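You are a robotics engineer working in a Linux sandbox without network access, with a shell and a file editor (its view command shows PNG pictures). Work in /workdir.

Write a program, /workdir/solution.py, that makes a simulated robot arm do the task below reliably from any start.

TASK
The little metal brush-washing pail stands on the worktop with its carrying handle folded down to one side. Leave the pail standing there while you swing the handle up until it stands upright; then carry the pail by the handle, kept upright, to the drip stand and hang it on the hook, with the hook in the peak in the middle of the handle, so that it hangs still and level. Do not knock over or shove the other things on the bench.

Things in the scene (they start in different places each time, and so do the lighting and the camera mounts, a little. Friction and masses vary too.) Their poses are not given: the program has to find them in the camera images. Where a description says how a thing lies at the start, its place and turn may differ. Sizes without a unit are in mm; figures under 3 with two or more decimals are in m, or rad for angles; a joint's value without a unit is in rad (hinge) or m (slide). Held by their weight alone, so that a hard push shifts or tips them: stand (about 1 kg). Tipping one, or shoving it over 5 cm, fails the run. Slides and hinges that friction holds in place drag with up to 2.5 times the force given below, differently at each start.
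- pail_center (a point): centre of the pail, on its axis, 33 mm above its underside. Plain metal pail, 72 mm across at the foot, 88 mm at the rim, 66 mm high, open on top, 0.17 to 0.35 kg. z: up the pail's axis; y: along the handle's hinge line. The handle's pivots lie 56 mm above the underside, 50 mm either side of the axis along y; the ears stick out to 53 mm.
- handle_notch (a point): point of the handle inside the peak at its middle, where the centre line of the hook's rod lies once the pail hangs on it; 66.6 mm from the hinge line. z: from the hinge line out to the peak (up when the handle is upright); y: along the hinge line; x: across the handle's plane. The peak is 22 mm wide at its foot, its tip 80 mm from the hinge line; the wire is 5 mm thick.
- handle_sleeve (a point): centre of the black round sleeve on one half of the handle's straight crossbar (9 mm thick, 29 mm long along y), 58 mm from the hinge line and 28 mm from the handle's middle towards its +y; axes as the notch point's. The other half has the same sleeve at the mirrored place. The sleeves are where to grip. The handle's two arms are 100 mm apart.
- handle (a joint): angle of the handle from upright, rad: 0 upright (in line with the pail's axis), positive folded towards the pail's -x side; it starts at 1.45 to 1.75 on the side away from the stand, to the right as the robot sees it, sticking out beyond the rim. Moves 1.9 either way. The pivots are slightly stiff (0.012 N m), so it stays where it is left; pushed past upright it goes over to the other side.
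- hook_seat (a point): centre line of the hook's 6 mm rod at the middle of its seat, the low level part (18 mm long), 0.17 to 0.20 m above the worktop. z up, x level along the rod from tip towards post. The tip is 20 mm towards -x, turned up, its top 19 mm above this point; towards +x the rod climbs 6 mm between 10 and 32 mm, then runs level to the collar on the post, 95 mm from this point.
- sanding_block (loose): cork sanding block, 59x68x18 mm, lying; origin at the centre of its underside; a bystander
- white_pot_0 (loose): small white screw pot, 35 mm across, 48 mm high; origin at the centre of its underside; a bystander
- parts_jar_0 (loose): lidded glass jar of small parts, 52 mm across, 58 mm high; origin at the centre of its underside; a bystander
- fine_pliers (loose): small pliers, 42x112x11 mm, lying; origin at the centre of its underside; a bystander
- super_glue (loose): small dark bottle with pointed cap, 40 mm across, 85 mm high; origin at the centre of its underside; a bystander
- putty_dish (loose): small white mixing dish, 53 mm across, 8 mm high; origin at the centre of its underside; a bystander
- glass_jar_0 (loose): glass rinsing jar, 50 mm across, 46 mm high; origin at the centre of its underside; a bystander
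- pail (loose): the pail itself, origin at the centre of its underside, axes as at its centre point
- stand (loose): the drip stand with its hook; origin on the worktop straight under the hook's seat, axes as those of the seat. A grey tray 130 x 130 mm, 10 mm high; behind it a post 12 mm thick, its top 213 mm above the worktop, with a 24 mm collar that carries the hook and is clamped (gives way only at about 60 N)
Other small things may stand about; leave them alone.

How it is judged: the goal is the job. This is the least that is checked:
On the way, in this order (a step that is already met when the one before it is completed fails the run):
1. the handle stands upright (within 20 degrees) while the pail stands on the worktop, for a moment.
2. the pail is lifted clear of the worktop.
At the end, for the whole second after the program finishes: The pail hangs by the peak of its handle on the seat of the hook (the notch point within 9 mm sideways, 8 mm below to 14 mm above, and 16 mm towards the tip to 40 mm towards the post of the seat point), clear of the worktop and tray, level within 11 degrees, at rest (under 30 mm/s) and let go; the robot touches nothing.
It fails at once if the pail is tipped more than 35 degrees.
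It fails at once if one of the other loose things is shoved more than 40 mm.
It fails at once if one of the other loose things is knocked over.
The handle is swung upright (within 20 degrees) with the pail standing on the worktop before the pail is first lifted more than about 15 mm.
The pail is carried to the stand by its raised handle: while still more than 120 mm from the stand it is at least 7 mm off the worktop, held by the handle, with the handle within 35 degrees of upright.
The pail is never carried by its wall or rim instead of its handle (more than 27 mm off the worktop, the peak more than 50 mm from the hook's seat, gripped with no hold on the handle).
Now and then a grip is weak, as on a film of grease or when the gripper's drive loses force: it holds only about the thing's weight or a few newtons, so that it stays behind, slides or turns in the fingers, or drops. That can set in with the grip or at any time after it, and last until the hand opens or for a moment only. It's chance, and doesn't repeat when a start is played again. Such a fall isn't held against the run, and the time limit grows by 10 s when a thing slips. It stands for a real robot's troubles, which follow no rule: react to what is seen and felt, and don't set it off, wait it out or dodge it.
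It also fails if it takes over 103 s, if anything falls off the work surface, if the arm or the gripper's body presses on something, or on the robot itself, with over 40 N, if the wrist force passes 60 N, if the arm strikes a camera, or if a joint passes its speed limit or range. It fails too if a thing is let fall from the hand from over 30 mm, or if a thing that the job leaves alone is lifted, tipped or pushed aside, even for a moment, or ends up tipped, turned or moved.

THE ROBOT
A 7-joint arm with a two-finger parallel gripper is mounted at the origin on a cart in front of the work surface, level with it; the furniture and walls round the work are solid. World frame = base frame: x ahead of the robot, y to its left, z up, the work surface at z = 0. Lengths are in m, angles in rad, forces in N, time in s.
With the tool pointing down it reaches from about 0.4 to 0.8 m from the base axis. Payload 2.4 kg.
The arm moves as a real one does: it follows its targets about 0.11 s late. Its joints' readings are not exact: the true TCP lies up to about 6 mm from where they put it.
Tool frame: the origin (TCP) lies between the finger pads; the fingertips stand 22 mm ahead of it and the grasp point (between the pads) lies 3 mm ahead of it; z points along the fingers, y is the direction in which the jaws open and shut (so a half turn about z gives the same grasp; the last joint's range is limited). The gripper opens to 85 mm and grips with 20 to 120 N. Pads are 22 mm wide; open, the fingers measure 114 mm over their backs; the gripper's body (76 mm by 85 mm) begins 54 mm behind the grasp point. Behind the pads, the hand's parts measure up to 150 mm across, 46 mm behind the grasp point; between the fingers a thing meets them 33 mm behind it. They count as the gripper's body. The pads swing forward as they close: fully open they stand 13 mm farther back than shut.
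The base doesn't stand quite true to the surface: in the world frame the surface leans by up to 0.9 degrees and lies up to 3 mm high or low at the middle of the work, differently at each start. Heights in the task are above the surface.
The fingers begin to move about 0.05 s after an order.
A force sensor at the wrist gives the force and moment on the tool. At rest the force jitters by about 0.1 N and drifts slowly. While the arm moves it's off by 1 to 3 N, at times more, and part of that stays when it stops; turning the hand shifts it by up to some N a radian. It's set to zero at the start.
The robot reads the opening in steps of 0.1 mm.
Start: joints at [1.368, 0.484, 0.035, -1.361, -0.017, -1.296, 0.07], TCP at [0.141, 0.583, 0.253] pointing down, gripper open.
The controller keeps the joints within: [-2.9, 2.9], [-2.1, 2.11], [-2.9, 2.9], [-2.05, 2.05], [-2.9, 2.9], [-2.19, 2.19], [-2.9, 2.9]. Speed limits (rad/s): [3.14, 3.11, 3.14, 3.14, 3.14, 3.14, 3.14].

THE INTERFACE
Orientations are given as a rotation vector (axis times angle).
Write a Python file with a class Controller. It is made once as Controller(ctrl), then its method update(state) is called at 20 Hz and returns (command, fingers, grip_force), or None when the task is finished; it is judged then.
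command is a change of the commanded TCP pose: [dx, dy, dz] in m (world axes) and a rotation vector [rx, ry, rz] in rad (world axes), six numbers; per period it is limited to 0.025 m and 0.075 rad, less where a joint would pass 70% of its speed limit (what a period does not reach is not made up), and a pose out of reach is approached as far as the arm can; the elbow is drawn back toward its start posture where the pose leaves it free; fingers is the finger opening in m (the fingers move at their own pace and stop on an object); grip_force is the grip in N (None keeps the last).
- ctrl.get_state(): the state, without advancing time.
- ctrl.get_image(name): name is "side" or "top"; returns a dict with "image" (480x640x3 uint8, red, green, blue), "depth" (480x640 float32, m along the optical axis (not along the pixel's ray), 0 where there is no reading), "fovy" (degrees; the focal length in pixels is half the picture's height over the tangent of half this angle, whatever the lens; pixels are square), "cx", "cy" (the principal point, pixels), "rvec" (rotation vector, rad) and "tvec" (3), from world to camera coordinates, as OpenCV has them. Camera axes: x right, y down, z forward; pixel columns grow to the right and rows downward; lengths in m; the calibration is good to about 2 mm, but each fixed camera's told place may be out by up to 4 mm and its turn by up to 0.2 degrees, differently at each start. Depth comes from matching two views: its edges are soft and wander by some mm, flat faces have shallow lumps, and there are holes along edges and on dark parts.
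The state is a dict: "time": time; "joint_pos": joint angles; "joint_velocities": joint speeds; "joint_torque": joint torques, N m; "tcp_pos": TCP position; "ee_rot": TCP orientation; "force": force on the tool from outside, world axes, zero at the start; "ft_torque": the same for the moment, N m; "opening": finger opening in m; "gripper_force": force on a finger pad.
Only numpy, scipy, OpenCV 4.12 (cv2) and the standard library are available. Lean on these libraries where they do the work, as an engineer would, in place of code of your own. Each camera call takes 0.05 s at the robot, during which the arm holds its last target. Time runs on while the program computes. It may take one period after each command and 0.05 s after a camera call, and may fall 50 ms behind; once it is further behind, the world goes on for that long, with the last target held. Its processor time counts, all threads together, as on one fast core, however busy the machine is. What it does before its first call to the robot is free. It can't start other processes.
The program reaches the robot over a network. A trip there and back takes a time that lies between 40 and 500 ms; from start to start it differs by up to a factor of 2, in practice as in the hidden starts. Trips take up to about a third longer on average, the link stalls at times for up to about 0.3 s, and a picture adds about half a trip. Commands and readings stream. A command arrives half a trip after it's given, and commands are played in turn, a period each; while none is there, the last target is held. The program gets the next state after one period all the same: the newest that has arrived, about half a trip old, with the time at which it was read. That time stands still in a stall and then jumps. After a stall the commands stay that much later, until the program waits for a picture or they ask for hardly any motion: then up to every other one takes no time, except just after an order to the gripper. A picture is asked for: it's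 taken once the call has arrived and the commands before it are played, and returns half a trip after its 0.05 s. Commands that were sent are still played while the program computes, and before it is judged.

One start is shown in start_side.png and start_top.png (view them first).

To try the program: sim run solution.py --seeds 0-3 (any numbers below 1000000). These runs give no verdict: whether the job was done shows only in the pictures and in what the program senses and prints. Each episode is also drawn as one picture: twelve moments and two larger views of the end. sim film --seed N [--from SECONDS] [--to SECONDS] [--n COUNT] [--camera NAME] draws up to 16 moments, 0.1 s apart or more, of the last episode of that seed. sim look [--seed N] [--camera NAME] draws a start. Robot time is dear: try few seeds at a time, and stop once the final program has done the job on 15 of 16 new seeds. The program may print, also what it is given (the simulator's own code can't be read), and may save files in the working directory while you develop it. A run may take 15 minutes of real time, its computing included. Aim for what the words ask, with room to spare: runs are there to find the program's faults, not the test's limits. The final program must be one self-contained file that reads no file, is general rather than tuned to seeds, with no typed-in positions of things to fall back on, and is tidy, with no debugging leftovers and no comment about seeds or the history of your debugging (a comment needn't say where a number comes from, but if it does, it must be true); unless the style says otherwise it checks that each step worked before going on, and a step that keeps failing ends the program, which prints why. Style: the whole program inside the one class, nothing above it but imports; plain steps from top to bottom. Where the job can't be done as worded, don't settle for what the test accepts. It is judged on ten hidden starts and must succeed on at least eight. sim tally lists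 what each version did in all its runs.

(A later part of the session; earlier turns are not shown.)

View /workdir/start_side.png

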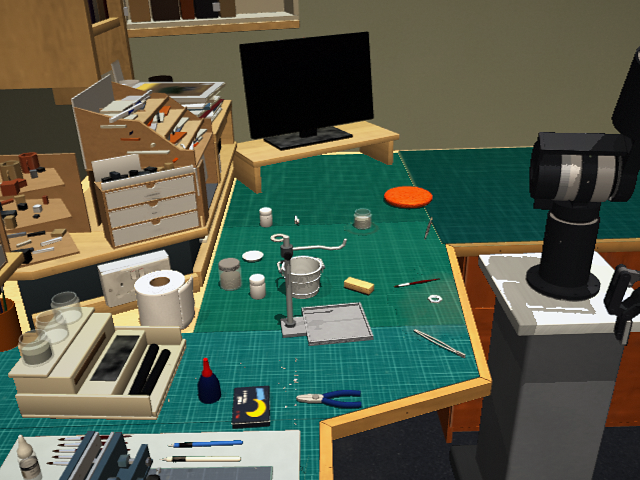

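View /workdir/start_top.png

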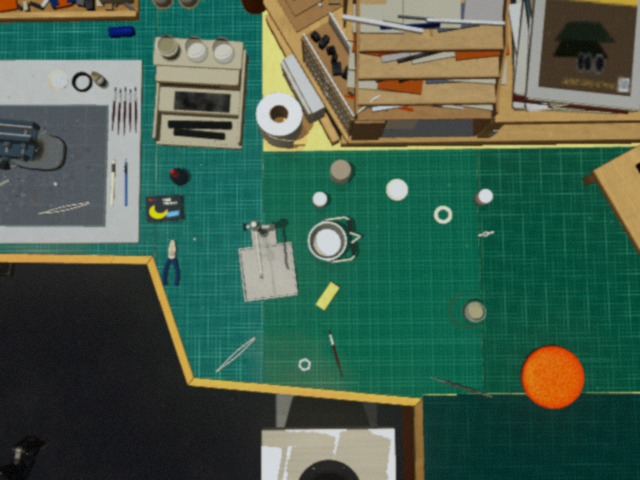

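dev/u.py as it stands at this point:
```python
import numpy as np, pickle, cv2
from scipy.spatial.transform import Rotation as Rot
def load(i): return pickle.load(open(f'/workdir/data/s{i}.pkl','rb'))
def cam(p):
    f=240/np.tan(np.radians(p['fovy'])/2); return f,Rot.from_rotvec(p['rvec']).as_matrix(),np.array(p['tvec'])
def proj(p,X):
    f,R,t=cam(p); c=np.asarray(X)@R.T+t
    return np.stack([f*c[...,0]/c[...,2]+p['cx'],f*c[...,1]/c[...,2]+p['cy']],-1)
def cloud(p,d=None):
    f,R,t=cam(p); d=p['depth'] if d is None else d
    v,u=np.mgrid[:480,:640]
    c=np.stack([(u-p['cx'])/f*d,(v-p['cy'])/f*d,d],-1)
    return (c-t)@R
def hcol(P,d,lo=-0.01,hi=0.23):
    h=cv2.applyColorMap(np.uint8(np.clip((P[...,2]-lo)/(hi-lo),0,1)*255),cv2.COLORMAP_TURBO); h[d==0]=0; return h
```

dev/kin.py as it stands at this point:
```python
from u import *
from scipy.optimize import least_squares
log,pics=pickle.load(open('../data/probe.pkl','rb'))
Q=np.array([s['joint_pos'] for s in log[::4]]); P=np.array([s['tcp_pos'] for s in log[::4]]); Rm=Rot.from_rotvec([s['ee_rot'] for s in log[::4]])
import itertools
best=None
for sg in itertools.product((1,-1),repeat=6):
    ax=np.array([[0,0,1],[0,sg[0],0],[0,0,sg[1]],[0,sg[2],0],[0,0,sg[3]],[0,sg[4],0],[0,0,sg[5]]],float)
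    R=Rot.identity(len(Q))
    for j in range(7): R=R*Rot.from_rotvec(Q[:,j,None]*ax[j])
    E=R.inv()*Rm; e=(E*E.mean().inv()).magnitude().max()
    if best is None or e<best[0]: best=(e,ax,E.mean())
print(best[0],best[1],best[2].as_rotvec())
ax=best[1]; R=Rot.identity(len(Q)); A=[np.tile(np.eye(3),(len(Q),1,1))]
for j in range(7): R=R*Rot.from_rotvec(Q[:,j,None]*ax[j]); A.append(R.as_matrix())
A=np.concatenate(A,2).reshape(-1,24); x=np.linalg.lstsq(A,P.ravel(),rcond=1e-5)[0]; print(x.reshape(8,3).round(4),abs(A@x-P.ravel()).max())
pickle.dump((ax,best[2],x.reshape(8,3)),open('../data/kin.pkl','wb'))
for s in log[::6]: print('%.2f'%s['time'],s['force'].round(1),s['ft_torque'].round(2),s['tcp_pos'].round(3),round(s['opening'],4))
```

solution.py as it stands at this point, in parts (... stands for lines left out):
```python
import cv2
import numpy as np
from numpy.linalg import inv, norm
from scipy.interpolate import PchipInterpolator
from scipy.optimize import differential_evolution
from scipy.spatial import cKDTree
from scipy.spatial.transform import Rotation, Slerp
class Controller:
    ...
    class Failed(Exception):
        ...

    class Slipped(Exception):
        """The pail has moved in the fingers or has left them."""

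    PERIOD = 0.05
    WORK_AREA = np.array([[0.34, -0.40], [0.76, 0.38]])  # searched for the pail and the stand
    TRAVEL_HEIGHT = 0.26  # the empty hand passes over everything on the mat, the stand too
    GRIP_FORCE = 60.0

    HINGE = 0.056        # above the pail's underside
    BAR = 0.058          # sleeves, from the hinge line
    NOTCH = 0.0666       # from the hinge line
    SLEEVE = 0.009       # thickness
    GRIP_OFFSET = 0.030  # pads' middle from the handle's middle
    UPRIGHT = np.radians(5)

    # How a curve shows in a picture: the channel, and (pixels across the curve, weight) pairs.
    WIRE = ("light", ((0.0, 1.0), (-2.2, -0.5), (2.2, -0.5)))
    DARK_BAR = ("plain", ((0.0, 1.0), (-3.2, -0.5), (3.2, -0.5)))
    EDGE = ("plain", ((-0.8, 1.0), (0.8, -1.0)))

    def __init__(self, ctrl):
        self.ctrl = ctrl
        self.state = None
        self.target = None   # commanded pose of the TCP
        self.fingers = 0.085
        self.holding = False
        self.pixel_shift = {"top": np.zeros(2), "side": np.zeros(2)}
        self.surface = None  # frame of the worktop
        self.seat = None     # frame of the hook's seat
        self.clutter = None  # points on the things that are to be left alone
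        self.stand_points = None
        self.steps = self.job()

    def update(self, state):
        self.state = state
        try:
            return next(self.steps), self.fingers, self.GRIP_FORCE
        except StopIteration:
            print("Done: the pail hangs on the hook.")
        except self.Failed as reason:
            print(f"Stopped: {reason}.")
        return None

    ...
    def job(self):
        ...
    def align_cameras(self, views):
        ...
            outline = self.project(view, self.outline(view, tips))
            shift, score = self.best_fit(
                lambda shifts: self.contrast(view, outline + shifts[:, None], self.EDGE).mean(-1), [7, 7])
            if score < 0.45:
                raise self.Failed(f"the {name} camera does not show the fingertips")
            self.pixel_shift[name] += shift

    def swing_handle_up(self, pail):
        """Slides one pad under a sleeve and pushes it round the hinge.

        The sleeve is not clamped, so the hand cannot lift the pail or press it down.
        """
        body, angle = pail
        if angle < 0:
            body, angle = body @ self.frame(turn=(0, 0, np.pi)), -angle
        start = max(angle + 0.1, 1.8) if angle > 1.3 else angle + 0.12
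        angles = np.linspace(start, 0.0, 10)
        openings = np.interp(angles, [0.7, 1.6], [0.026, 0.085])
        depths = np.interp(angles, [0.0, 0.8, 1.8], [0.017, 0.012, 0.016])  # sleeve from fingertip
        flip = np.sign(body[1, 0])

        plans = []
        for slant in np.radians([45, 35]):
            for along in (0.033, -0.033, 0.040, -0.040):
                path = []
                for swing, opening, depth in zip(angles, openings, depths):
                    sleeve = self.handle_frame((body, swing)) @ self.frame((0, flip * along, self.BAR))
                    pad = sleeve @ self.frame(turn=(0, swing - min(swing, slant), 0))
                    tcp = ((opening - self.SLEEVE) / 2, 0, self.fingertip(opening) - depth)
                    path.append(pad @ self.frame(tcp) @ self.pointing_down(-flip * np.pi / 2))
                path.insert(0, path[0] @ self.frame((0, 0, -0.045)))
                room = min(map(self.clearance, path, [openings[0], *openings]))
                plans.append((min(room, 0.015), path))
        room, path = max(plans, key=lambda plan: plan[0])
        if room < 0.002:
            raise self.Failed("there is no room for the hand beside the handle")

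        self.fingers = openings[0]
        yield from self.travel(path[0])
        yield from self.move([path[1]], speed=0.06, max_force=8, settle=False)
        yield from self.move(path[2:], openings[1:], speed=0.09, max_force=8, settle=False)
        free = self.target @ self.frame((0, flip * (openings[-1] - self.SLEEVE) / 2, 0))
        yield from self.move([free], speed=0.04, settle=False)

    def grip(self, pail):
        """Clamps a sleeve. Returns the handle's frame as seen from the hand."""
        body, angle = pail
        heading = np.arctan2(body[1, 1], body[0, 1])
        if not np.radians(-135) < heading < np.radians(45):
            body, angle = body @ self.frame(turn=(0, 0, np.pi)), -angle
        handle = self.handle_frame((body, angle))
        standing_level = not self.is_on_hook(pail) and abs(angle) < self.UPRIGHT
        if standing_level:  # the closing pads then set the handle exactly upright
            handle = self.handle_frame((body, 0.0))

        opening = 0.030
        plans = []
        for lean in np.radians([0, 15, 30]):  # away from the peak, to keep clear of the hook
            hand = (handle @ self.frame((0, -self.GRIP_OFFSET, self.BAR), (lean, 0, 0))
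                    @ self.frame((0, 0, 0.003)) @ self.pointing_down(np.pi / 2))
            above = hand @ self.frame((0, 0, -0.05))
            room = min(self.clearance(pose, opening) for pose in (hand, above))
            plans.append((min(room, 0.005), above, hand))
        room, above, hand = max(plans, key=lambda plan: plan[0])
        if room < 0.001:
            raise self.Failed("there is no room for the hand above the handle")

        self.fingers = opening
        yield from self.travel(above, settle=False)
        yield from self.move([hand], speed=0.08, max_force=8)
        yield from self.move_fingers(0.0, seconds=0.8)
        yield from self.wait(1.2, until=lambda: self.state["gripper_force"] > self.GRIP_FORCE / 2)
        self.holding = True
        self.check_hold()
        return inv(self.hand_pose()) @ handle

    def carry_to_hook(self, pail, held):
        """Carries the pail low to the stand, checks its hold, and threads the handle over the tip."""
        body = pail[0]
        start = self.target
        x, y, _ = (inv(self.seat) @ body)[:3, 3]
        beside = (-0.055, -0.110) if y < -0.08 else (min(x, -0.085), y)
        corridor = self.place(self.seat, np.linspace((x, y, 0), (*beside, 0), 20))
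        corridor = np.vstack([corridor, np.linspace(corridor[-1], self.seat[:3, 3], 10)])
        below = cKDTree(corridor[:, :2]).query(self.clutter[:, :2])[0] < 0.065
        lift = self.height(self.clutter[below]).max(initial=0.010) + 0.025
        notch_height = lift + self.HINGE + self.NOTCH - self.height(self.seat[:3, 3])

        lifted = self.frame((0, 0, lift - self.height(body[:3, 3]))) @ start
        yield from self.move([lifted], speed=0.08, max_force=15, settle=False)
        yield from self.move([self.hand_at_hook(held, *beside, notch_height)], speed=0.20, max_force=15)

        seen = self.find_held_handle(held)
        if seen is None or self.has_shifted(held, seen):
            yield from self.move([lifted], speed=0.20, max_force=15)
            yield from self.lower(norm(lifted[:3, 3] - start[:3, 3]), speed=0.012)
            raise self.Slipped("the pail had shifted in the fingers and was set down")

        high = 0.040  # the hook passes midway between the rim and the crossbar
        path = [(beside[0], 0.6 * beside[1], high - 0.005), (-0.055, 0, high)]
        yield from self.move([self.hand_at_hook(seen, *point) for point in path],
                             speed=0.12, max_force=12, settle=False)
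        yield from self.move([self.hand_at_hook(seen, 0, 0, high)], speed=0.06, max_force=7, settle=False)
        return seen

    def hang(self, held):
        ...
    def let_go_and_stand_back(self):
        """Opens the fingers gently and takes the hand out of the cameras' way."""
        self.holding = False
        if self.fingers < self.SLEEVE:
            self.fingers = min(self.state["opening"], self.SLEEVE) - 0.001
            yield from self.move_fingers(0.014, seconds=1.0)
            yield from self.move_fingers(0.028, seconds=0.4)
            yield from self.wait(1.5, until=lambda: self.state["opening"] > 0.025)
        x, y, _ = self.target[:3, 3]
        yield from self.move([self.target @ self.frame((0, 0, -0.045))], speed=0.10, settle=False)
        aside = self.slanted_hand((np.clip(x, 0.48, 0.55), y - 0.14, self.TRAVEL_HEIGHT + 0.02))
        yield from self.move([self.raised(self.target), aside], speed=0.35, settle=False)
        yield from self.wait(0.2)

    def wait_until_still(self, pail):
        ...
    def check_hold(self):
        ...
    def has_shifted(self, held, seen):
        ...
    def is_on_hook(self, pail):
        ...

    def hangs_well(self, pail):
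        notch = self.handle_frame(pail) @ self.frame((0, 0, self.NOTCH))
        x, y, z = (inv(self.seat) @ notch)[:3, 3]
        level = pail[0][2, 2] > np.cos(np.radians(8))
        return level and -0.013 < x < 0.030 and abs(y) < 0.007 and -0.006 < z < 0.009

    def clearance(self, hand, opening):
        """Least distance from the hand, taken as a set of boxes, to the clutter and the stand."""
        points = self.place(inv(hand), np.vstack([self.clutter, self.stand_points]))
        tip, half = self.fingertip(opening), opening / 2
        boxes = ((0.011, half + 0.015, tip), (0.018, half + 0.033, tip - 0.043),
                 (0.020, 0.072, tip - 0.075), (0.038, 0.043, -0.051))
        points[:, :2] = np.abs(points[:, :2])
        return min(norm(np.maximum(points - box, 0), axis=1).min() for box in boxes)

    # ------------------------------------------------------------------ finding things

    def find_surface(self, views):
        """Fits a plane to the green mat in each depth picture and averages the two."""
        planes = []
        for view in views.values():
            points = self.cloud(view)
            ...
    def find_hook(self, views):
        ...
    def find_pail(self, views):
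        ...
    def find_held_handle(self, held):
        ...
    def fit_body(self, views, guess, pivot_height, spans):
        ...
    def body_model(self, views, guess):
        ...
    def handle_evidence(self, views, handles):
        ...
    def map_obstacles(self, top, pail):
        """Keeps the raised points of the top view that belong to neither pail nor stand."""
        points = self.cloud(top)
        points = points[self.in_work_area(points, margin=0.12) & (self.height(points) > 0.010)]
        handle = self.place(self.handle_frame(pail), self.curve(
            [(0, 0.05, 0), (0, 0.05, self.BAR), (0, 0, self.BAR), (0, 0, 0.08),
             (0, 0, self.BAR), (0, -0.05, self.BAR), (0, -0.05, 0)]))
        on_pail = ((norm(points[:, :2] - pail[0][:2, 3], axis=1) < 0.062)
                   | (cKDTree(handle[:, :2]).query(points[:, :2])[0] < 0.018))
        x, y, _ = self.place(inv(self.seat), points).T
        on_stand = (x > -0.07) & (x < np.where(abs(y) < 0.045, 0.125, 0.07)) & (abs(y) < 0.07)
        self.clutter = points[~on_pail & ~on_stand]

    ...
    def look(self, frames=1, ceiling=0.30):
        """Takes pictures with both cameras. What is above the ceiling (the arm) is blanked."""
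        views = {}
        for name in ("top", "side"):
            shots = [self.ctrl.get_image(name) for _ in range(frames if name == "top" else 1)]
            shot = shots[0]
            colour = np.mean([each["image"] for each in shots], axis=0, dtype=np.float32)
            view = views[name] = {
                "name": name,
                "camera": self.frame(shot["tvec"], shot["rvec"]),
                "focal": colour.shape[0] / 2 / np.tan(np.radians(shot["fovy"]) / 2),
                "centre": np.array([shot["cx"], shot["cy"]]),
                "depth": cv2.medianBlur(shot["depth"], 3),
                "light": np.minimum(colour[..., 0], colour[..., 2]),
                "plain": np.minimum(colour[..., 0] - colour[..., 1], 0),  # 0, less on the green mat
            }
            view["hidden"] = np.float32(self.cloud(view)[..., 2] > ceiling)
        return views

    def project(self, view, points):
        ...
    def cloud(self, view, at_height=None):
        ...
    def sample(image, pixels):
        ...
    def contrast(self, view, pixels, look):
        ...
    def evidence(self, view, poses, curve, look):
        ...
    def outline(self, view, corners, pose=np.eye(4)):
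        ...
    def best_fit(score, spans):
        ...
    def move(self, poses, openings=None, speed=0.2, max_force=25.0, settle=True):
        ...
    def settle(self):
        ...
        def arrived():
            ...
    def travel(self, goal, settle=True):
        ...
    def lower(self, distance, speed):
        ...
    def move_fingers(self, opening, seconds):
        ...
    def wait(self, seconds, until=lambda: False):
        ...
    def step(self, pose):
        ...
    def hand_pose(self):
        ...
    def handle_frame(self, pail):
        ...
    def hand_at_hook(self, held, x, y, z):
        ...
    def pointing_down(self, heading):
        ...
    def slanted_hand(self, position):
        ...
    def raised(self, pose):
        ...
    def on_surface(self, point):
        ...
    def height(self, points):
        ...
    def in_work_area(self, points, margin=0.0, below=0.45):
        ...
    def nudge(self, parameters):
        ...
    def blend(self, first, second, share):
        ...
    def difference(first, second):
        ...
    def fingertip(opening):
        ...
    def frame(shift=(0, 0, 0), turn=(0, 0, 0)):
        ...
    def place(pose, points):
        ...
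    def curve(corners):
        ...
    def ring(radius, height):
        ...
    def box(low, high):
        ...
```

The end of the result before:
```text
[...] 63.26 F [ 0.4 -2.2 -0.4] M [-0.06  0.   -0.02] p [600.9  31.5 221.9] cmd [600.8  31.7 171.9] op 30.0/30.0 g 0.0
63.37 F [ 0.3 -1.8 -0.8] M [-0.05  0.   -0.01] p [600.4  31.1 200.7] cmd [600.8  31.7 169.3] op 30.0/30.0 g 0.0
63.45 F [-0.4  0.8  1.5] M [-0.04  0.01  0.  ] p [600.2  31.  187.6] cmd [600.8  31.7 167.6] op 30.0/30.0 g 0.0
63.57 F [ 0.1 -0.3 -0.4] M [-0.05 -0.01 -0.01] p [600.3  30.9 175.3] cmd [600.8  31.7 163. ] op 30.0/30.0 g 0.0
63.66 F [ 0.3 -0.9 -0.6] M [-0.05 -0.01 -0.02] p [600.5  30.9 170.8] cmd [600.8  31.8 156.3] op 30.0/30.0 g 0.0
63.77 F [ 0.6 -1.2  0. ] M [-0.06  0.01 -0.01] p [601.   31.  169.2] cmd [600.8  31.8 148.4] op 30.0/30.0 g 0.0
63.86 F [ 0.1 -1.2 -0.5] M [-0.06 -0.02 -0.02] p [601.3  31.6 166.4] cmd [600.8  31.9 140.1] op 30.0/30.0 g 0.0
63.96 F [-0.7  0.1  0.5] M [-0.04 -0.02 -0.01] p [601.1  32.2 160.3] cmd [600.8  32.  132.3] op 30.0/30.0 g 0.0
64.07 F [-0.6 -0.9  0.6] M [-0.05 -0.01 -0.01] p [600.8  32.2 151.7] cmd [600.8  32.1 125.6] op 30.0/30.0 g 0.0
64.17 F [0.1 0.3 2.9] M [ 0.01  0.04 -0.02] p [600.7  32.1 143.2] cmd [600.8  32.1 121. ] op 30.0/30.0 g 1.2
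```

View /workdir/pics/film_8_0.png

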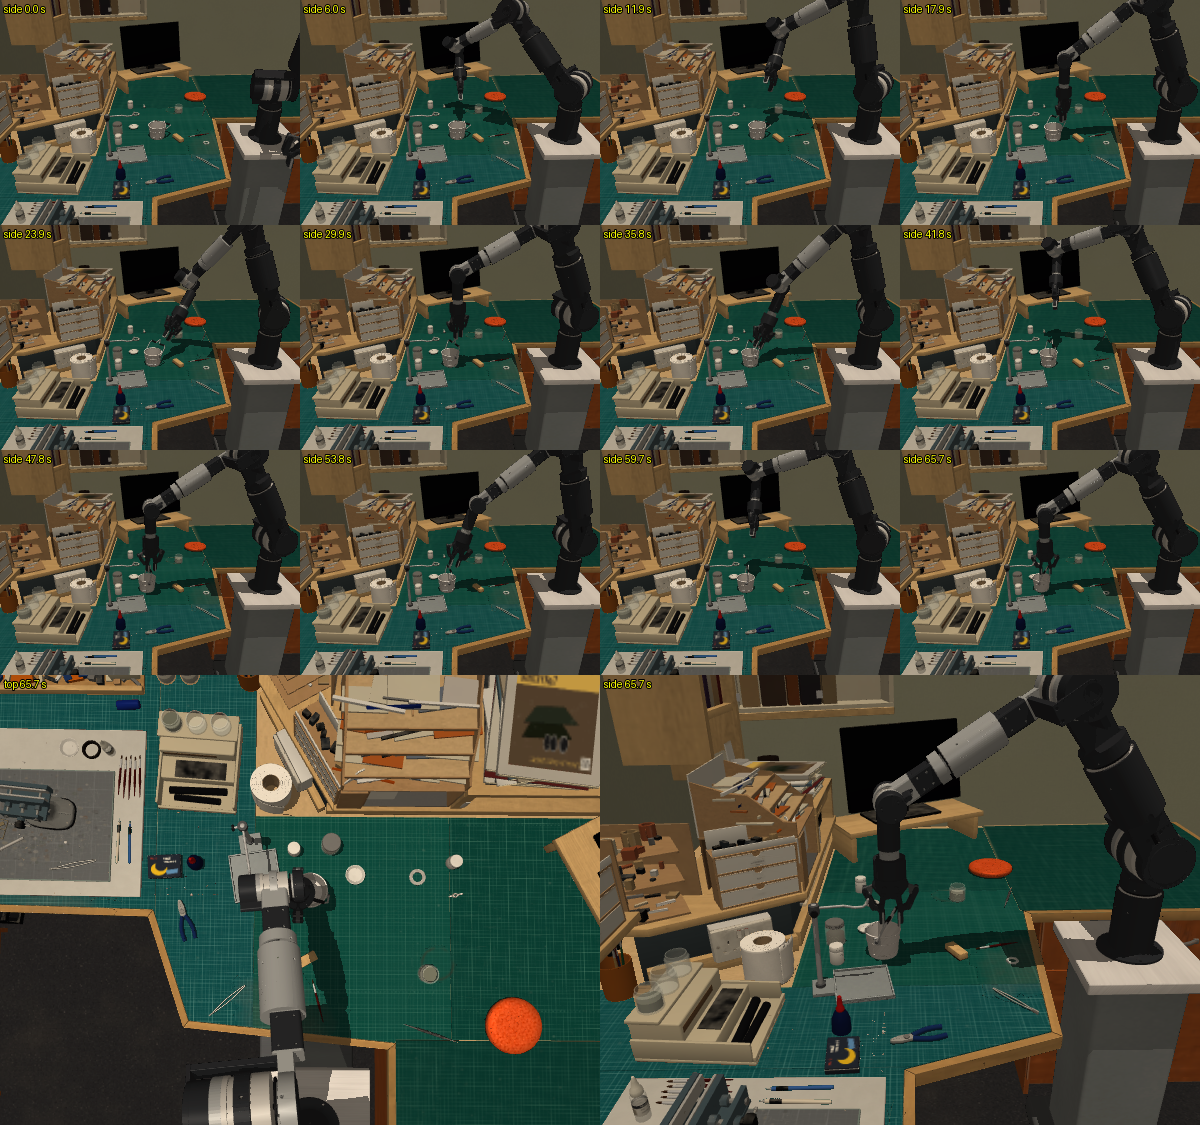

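```bash
cd /workdir/dev; cat > ov.py <<'E'
import sys; sys.path.insert(0,'/workdir')
from u import *
from solution import Controller
def setup(seed):
    d=pickle.load(open(f'/workdir/data/r{seed}.pkl','rb'))
    class F:
        def get_image(s,n): return s.cur[n]
    f=F(); c=Controller(f); c.pixel_shift=d['shift']; c.seat=d['seat']; c.surface=d['surface']
    pairs=[(d['pics'][k-1][1],p,st) for k,(n,p,st) in enumerate(d['pics']) if n=='side']
    def views(k): f.cur=dict(top=pairs[k][0],side=pairs[k][1]); c.state=pairs[k][2]; return c.look()
    return d,c,pairs,views
def crop(c,v,p,pts,centre,half=40,k=4):
    u0,v0=(c.project(v,centre[None])[0]-half).astype(int)
    im=cv2.resize(p['image'][v0:v0+2*half,u0:u0+2*half,::-1],None,fx=k,fy=k,interpolation=cv2.INTER_CUBIC)
    if pts is not None:
        for q in (c.project(v,pts)-[u0,v0]+.5)*k: cv2.circle(im,tuple(q.astype(int)),1,(0,0,255),-1)
    return im
def model(c,p):
    h=c.curve([(0,.05,0),(0,.05,.05),(0,.043,.058),(0,.011,.058),(0,0,.08)])
    return np.vstack([c.place(p[0],c.ring(.0433,.0655)[::2]),c.place(c.handle_frame(p),np.vstack([h,h*(1,-1,1)]))])
if __name__=='__main__':
    d,c,pairs,views=setup(sys.argv[1]); cols=[]
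    for k in map(int,sys.argv[2:]):
        v=views(k); p=c.find_pail(v); ce=p[0][:3,3]+[0,0,.07]
        cols.append(np.vstack([crop(c,v[n],pairs[k][j],m,ce) for j,n in enumerate(v) for m in (None,model(c,p))]))
    cv2.imwrite('/workdir/pics/a.png',np.hstack(cols))
E
python3 ov.py 0 0 2 3 4 5 6
```

View /workdir/pics/a.png

View /workdir/pics/part_0_0.png

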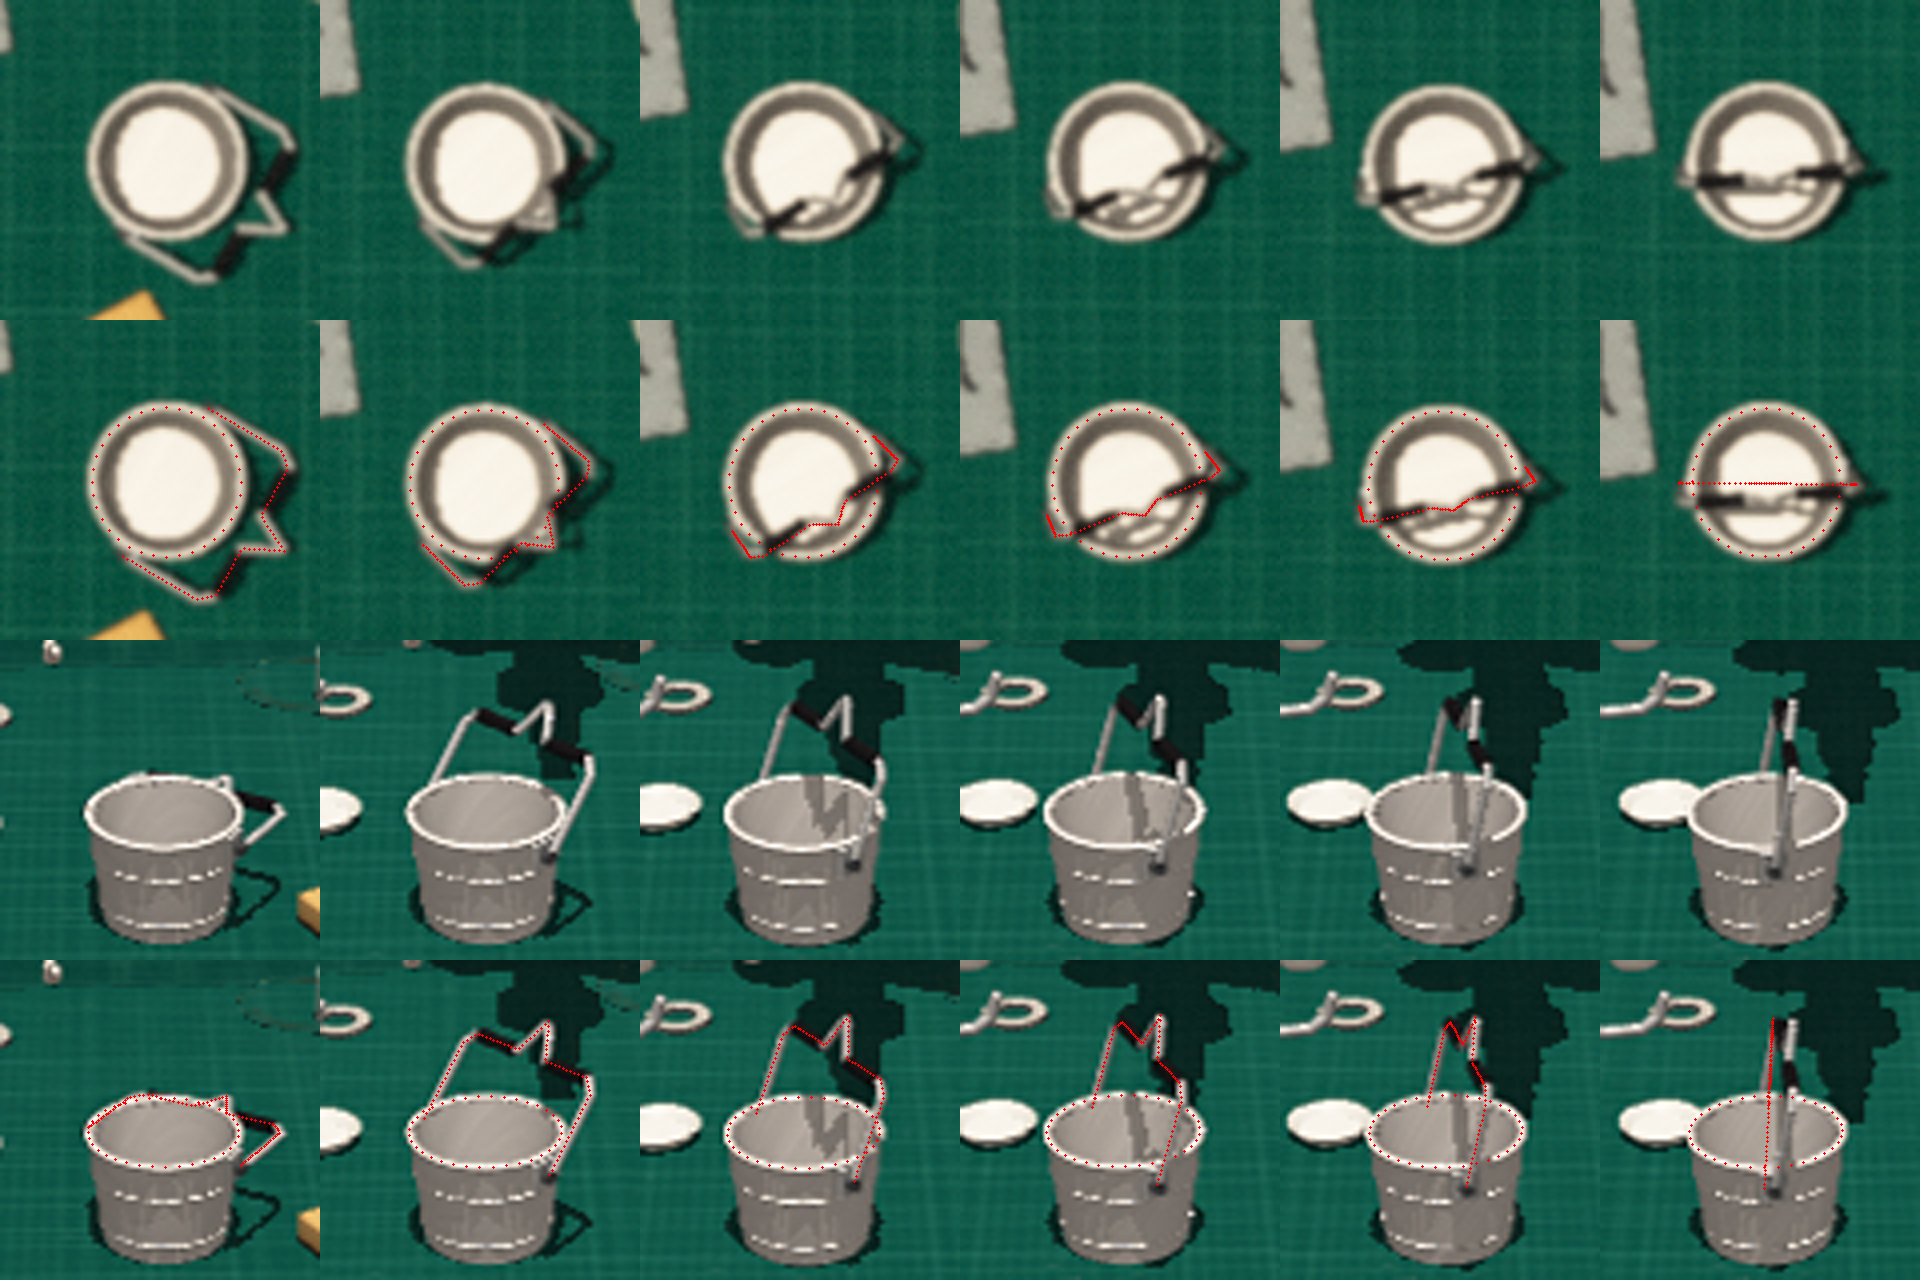

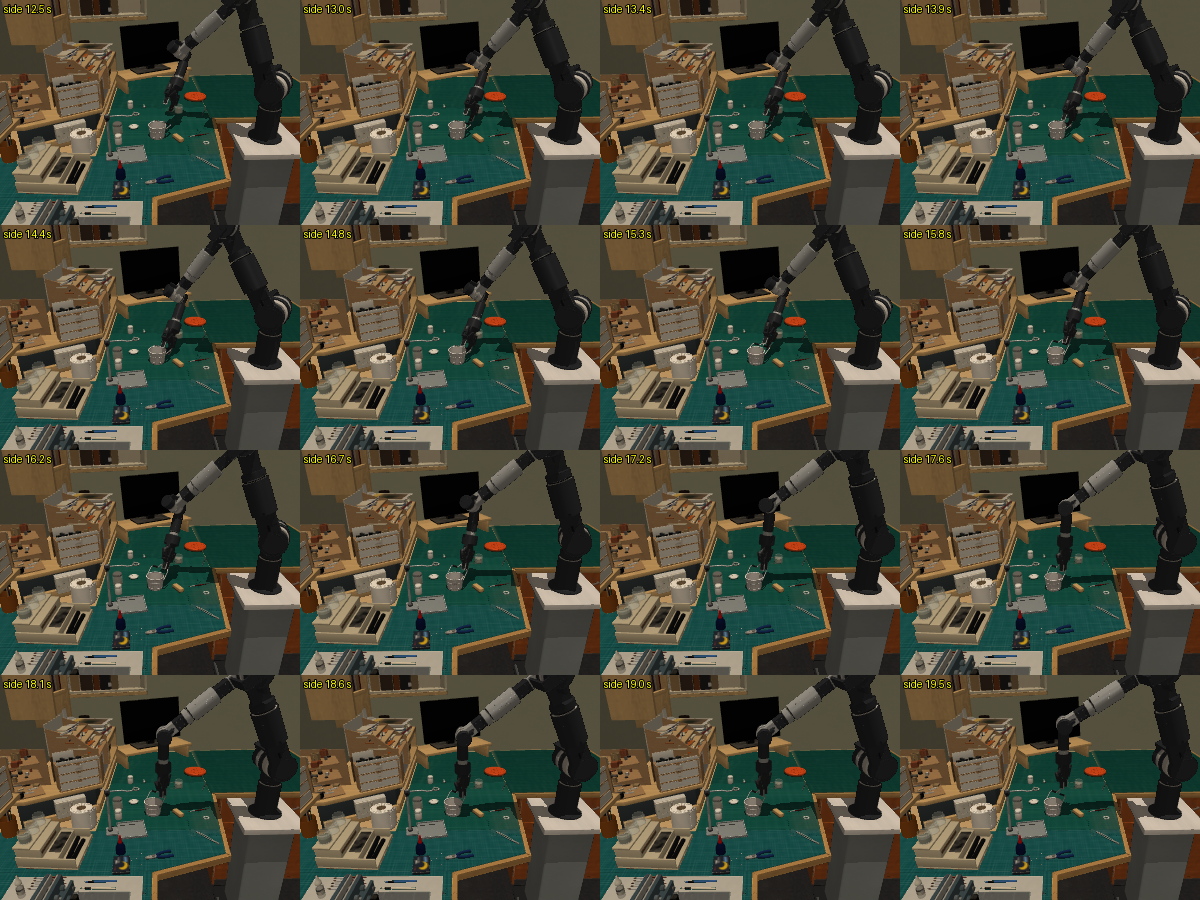

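```bash
cd /workdir; python3 - <<'E'
s=open('solution.py').read()
a=s.index('    def swing_handle_up'); b=s.index('    def grip(self')
s=s[:a]+'''    def swing_handle_up(self, pail):
        """Clamps a sleeve and turns the hand about the hinge line.

        A folded handle lies too close to the rim for the inner finger, so the outer pad
        first slides under the sleeve and lifts it clear.
        """
        body, angle = pail
        if angle < 0:
            body, angle = body @ self.frame(turn=(0, 0, np.pi)), -angle
        plans = [self.plan_swing(body, angle, along, slant, lean)
                 for lean in np.radians([0, -15, 15, -28, 28]) for slant in np.radians([45, 35])
                 for along in (0.031, -0.031, 0.038, -0.038)]
        approach, openings, turn = self.roomiest(plans, "beside the handle")

        self.fingers = openings[0]
        yield from self.travel(approach[0])
        yield from self.move(approach[1:2], speed=0.07, max_force=8, settle=False)
        yield from self.move(approach[2:], openings[2:], speed=0.06, max_force=8, settle=False)
        yield from self.clamp(self.SWING_GRIP)
        yield from self.move(turn, speed=0.14, settle=False)

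    def plan_swing(self, body, angle, along, slant, lean):
        """Hand poses and openings up to the clamping, the poses of the turn, and the room left."""
        side = np.sign(body[1, 0])
        clamp_at = min(angle, np.radians(60))
        slant = min(slant, clamp_at)

        def hand(swing, offset, opening):
            sleeve = self.handle_frame((body, swing)) @ self.frame((0, side * along, self.BAR))
            return (sleeve @ self.frame(turn=(0, swing - slant, 0)) @ self.frame(turn=(side * lean, 0, 0))
                    @ self.frame((offset, 0, self.fingertip(opening) - 0.015))
                    @ self.pointing_down(-side * np.pi / 2))

        approach, openings = [], []
        if angle > clamp_at:
            for swing in np.linspace(max(angle + 0.1, 1.8) if angle > 1.3 else angle + 0.12, clamp_at, 5):
                openings.append(np.interp(swing, [clamp_at, 1.6], [0.040, 0.085]))
                approach.append(hand(swing, (openings[-1] - self.SLEEVE) / 2, openings[-1]))
            openings.append(0.014)
        else:
            openings = [0.030, 0.030]
            approach.append(hand(clamp_at, 0, 0.030))
        approach.append(hand(clamp_at, 0, openings[-1]))
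        approach.insert(0, approach[0] @ self.frame((0, 0, -0.045)))
        openings.insert(0, openings[0])
        held = inv(self.handle_frame((body, clamp_at))) @ approach[-1]
        turn = [self.handle_frame((body, swing)) @ held for swing in np.linspace(clamp_at, 0, 7)[1:]]
        return self.room(approach + turn, openings + [0.030] * len(turn)), (approach, openings, turn)

'''+s[b:]
s=s.replace('''            room = min(self.clearance(pose, opening) for pose in (hand, above))
            plans.append((min(room, 0.005), above, hand))
        room, above, hand = max(plans, key=lambda plan: plan[0])
        if room < 0.001:
            raise self.Failed("there is no room for the hand above the handle")
''','''            plans.append((self.room([above, hand], [opening] * 2), (above, hand)))
        above, hand = self.roomiest(plans, "above the handle", enough=0.005)
''')
s=s.replace('''        yield from self.move_fingers(0.0, seconds=0.8)
        yield from self.wait(1.2, until=lambda: self.state["gripper_force"] > self.GRIP_FORCE / 2)
        self.holding = True
        self.check_hold()
        return inv(self.hand_pose()) @ handle
''','''        yield from self.clamp(self.CARRY_GRIP)
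        return inv(self.hand_pose()) @ handle

    def clamp(self, force):
        self.grip_force = force
        yield from self.move_fingers(0.0, seconds=0.6)
        yield from self.wait(1.5, until=lambda: self.state["gripper_force"] > force / 2)
        self.holding = True
        self.check_hold()
''')
s=s.replace("    GRIP_FORCE = 60.0\n","    SWING_GRIP = 20.0     # light, so that the sleeve gives way before the pail is pressed hard\n    CARRY_GRIP = 60.0\n")
s=s.replace("self.fingers, self.GRIP_FORCE","self.fingers, self.grip_force").replace("        self.holding = False\n        self.pixel","        self.grip_force = self.SWING_GRIP\n        self.holding = False\n        self.pixel")
a=s.index('    def clearance'); b=s.index('    # ------------------------------------------------------------------ finding')
s=s[:a]+'''    def room(self, hands, openings):
        """Least distance from the hand, taken as boxes, to clutter and stand; -1 if out of reach."""
        wrists = self.place(np.array(hands), np.array([[0, 0, -self.WRIST]]))[:, 0]
        stretch = norm(wrists - self.SHOULDER, axis=1)
        if stretch.min() < self.STRETCH[0] or stretch.max() > self.STRETCH[1]:
            return -1.0
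        obstacles = np.vstack([self.clutter, self.stand_points])
        obstacles = obstacles[norm(obstacles - hands[0][:3, 3], axis=1) < 0.25]
        room = 1.0
        for hand, opening in zip(hands, openings):
            points = self.place(inv(hand), obstacles)
            points[:, :2] = np.abs(points[:, :2])
            tip, half = self.fingertip(opening), opening / 2
            for corner in ((0.011, half + 0.015, tip), (0.018, half + 0.033, tip - 0.043),
                           (0.020, 0.072, tip - 0.075), (0.038, 0.043, -0.051)):
                room = norm(np.maximum(points - corner, 0), axis=1).min(initial=room)
        return room

    def roomiest(self, plans, where, enough=0.015):
        """Of (room, plan) pairs, the first plan with enough room, or else the one with most."""
        best = (0.001, None)
        for room, plan in plans:
            if room > enough:
                return plan
            if room > best[0]:
                best = (room, plan)
        if best[1] is None:
            raise self.Failed(f"there is no room or reach for the hand {where}")
        return best[1]

'''+s[b:]
s=s.replace('''        plans = [self.plan_swing(''','''        plans = (self.plan_swing(''').replace("for along in (0.031, -0.031, 0.038, -0.038)]","for along in (0.031, -0.031, 0.038, -0.038))")
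s=s.replace('''    HINGE = 0.056 ''','''    SHOULDER = np.array([0, 0, 0.268])
    WRIST = 0.292           # behind the TCP
    STRETCH = (0.45, 0.81)  # shoulder to wrist, with the elbow well within its range

    HINGE = 0.056 ''')
s=s.replace('DARK_BAR = ("plain", ((0.0, 1.0), (-3.2, -0.5), (3.2, -0.5)))','DARK_BAR = ("green", ((0.0, -1.0), (-3.2, 0.5), (3.2, 0.5)))')
s=s.replace('''                "plain": np''','''                "green": colour[..., 1].copy(),
                "plain": np''')
s=s.replace("(np.clip(x, 0.48, 0.55), y - 0.14,","(0.49, max(y - 0.14, -0.36),").replace("        x, y, _ = self.target[:3, 3]\n","        y = self.target[1, 3]\n")
s=s.replace("beside = (-0.055, -0.110)","beside = (-0.040, -0.110)").replace("path = [(beside[0], 0.6","path = [(min(beside[0], -0.055), 0.6")
s=s.replace("self.clutter = points[~on_pail & ~on_stand]","self.clutter = points[~on_pail & ~on_stand][::3]")
open('solution.py','w').write(s)
E
cd dev; python3 ov.py 0 0 2 3 4 5 6; cat > ik.py <<'E'
import sys; sys.path.insert(0,'/workdir')
from u import *
from solution import Controller
ax,Rt,L=pickle.load(open('../data/kin.pkl','rb')); Rt=Rt.as_matrix()
q0=np.array([1.368,.484,.035,-1.361,-.017,-1.296,.07]); lim=np.array([2.9,2.1,2.9,2.05,2.9,2.19,2.9])
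def fk(q):
    R=np.eye(3); p=L[0].copy(); A=[]; O=[]
    M=Rot.from_rotvec(q[:,None]*ax).as_matrix()
    for j in range(7): A.append(R@ax[j]); O.append(p.copy()); R=R@M[j]; p=p+R@L[j+1]
    T=np.eye(4); T[:3,:3]=R@Rt; T[:3,3]=p; A=np.array(A)
    return T,np.vstack([np.cross(A,p-np.array(O)).T,A.T])
def ik(q,T,n=12):
    for _ in range(n):
        X,J=fk(q); e=Controller.difference(X,T); Ji=J.T@np.linalg.inv(J@J.T+1e-5*np.eye(6))
        z=np.zeros(7); z[2]=-.3*q[2]
        dq=Ji@e+(np.eye(7)-np.linalg.pinv(J)@J)@z; q=q+dq*min(1,.3/abs(dq).max())
    return q,np.linalg.norm(Controller.difference(fk(q)[0],T))
c=Controller(None); c.clutter=np.zeros((0,3)); c.stand_points=np.zeros((0,3)); rng=np.random.default_rng(0); rows=[]
qs,_=ik(q0,c.slanted_hand((.5,-.15,.2)),60); print(qs.round(2))
for k in range(150):
    body=c.frame((rng.uniform(.45,.69),rng.uniform(-.25,.06),0),(0,0,np.radians(rng.uniform(52,102))))
    room,(ap,op,turn)=c.plan_swing(body,1.6,.031,np.radians(45),0); q=qs; q,_=ik(q,ap[0],30)
    for T in (ap[0],ap[1],ap[-1],turn[2],turn[-1]):
        q,e=ik(q,T); rows.append([np.linalg.norm(T[:3,3]-.292*T[:3,2]-c.SHOULDER),q[3],q[4],q[5],e])
r=np.array(rows)
for a in np.arange(.3,.92,.02):
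    m=(r[:,0]>a)&(r[:,0]<a+.02)
    if m.any(): print('%.2f n=%d q4 %.2f..%.2f q5 %.2f..%.2f q6 %.2f..%.2f err %.4f'%(a,m.sum(),r[m,1].min(),r[m,1].max(),r[m,2].min(),r[m,2].max(),r[m,3].min(),r[m,3].max(),r[m,4].max()))
for p in ((.42,-.03,.149),(.40,.08,.2),(.39,.08,.14),(.42,0,.117),(.70,.32,.26)):
    print(p,ik(qs,c.frame(p)@c.pointing_down(-1.5),60)[0].round(2))
E
python3 ik.py
```

View /workdir/pics/a.png

```text
[-0.58  0.65 -0.   -1.4   0.63 -1.59 -0.73]
0.34 n=6 q4 -2.20..-2.19 q5 1.09..1.25 q6 -0.92..-0.83 err 0.0000
0.36 n=4 q4 -2.12..-2.11 q5 1.13..1.26 q6 -0.90..-0.81 err 0.0000
0.38 n=2 q4 -2.11..-2.11 q5 1.11..1.22 q6 -0.90..-0.84 err 0.0000
0.40 n=5 q4 -2.12..-2.03 q5 0.37..1.27 q6 -0.84..-0.69 err 0.0000
0.42 n=25 q4 -2.01..-1.96 q5 0.37..1.22 q6 -1.10..-0.72 err 0.0000
0.44 n=19 q4 -2.08..-1.90 q5 -0.35..1.07 q6 -1.07..-0.71 err 0.0000
0.46 n=37 q4 -2.02..-1.84 q5 -0.34..1.21 q6 -1.15..-0.72 err 0.0001
0.48 n=29 q4 -1.97..-1.79 q5 -0.33..1.10 q6 -1.22..-0.75 err 0.0000
0.50 n=58 q4 -1.91..-1.74 q5 -0.31..1.16 q6 -1.28..-0.79 err 0.0001
0.52 n=42 q4 -1.84..-1.67 q5 -0.31..1.20 q6 -1.34..-0.75 err 0.0001
0.54 n=62 q4 -1.78..-1.61 q5 -0.29..1.05 q6 -1.34..-0.85 err 0.0001
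0.56 n=42 q4 -1.72..-1.55 q5 -0.29..1.04 q6 -1.42..-0.81 err 0.0001
0.58 n=70 q4 -1.65..-1.49 q5 -0.27..0.94 q6 -1.43..-0.85 err 0.0001
0.60 n=43 q4 -1.58..-1.43 q5 -0.27..0.89 q6 -1.48..-0.88 err 0.0001
0.62 n=59 q4 -1.50..-1.35 q5 -0.25..0.89 q6 -1.50..-0.93 err 0.0001
0.64 n=56 q4 -1.45..-1.29 q5 -0.25..0.88 q6 -1.60..-1.00 err 0.0001
0.66 n=60 q4 -1.37..-1.21 q5 -0.24..0.78 q6 -1.64..-0.99 err 0.0001
0.68 n=44 q4 -1.29..-1.14 q5 -0.24..0.77 q6 -1.61..-1.12 err 0.0001
0.70 n=24 q4 -1.15..-1.05 q5 -0.21..0.75 q6 -1.70..-1.27 err 0.0000
0.72 n=22 q4 -1.06..-0.96 q5 0.29..0.73 q6 -1.71..-1.33 err 0.0000
0.74 n=23 q4 -0.98..-0.86 q5 0.28..0.69 q6 -1.77..-1.38 err 0.0000
0.76 n=8 q4 -0.86..-0.75 q5 0.51..0.65 q6 -1.83..-1.67 err 0.0000
0.78 n=6 q4 -0.72..-0.61 q5 0.63..0.65 q6 -1.80..-1.70 err 0.0000
0.80 n=2 q4 -0.60..-0.60 q5 0.62..0.64 q6 -1.80..-1.79 err 0.0000
0.82 n=2 q4 -0.44..-0.42 q5 0.62..0.62 q6 -1.92..-1.90 err 0.0000
(0.42, -0.03, 0.149) [ 0.01  0.23 -0.   -2.01  0.   -0.9   1.51]
(0.4, 0.08, 0.2) [ 0.28  0.13 -0.   -1.98  0.   -1.02  1.78]
(0.39, 0.08, 0.14) [ 0.29  0.2  -0.   -2.08  0.   -0.86  1.79]
(0.42, 0, 0.117) [ 0.08  0.29 -0.   -2.05  0.   -0.81  1.58]
(0.7, 0.32, 0.26) [ 0.47  0.98 -0.   -0.5   0.   -1.66  1.97]
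```

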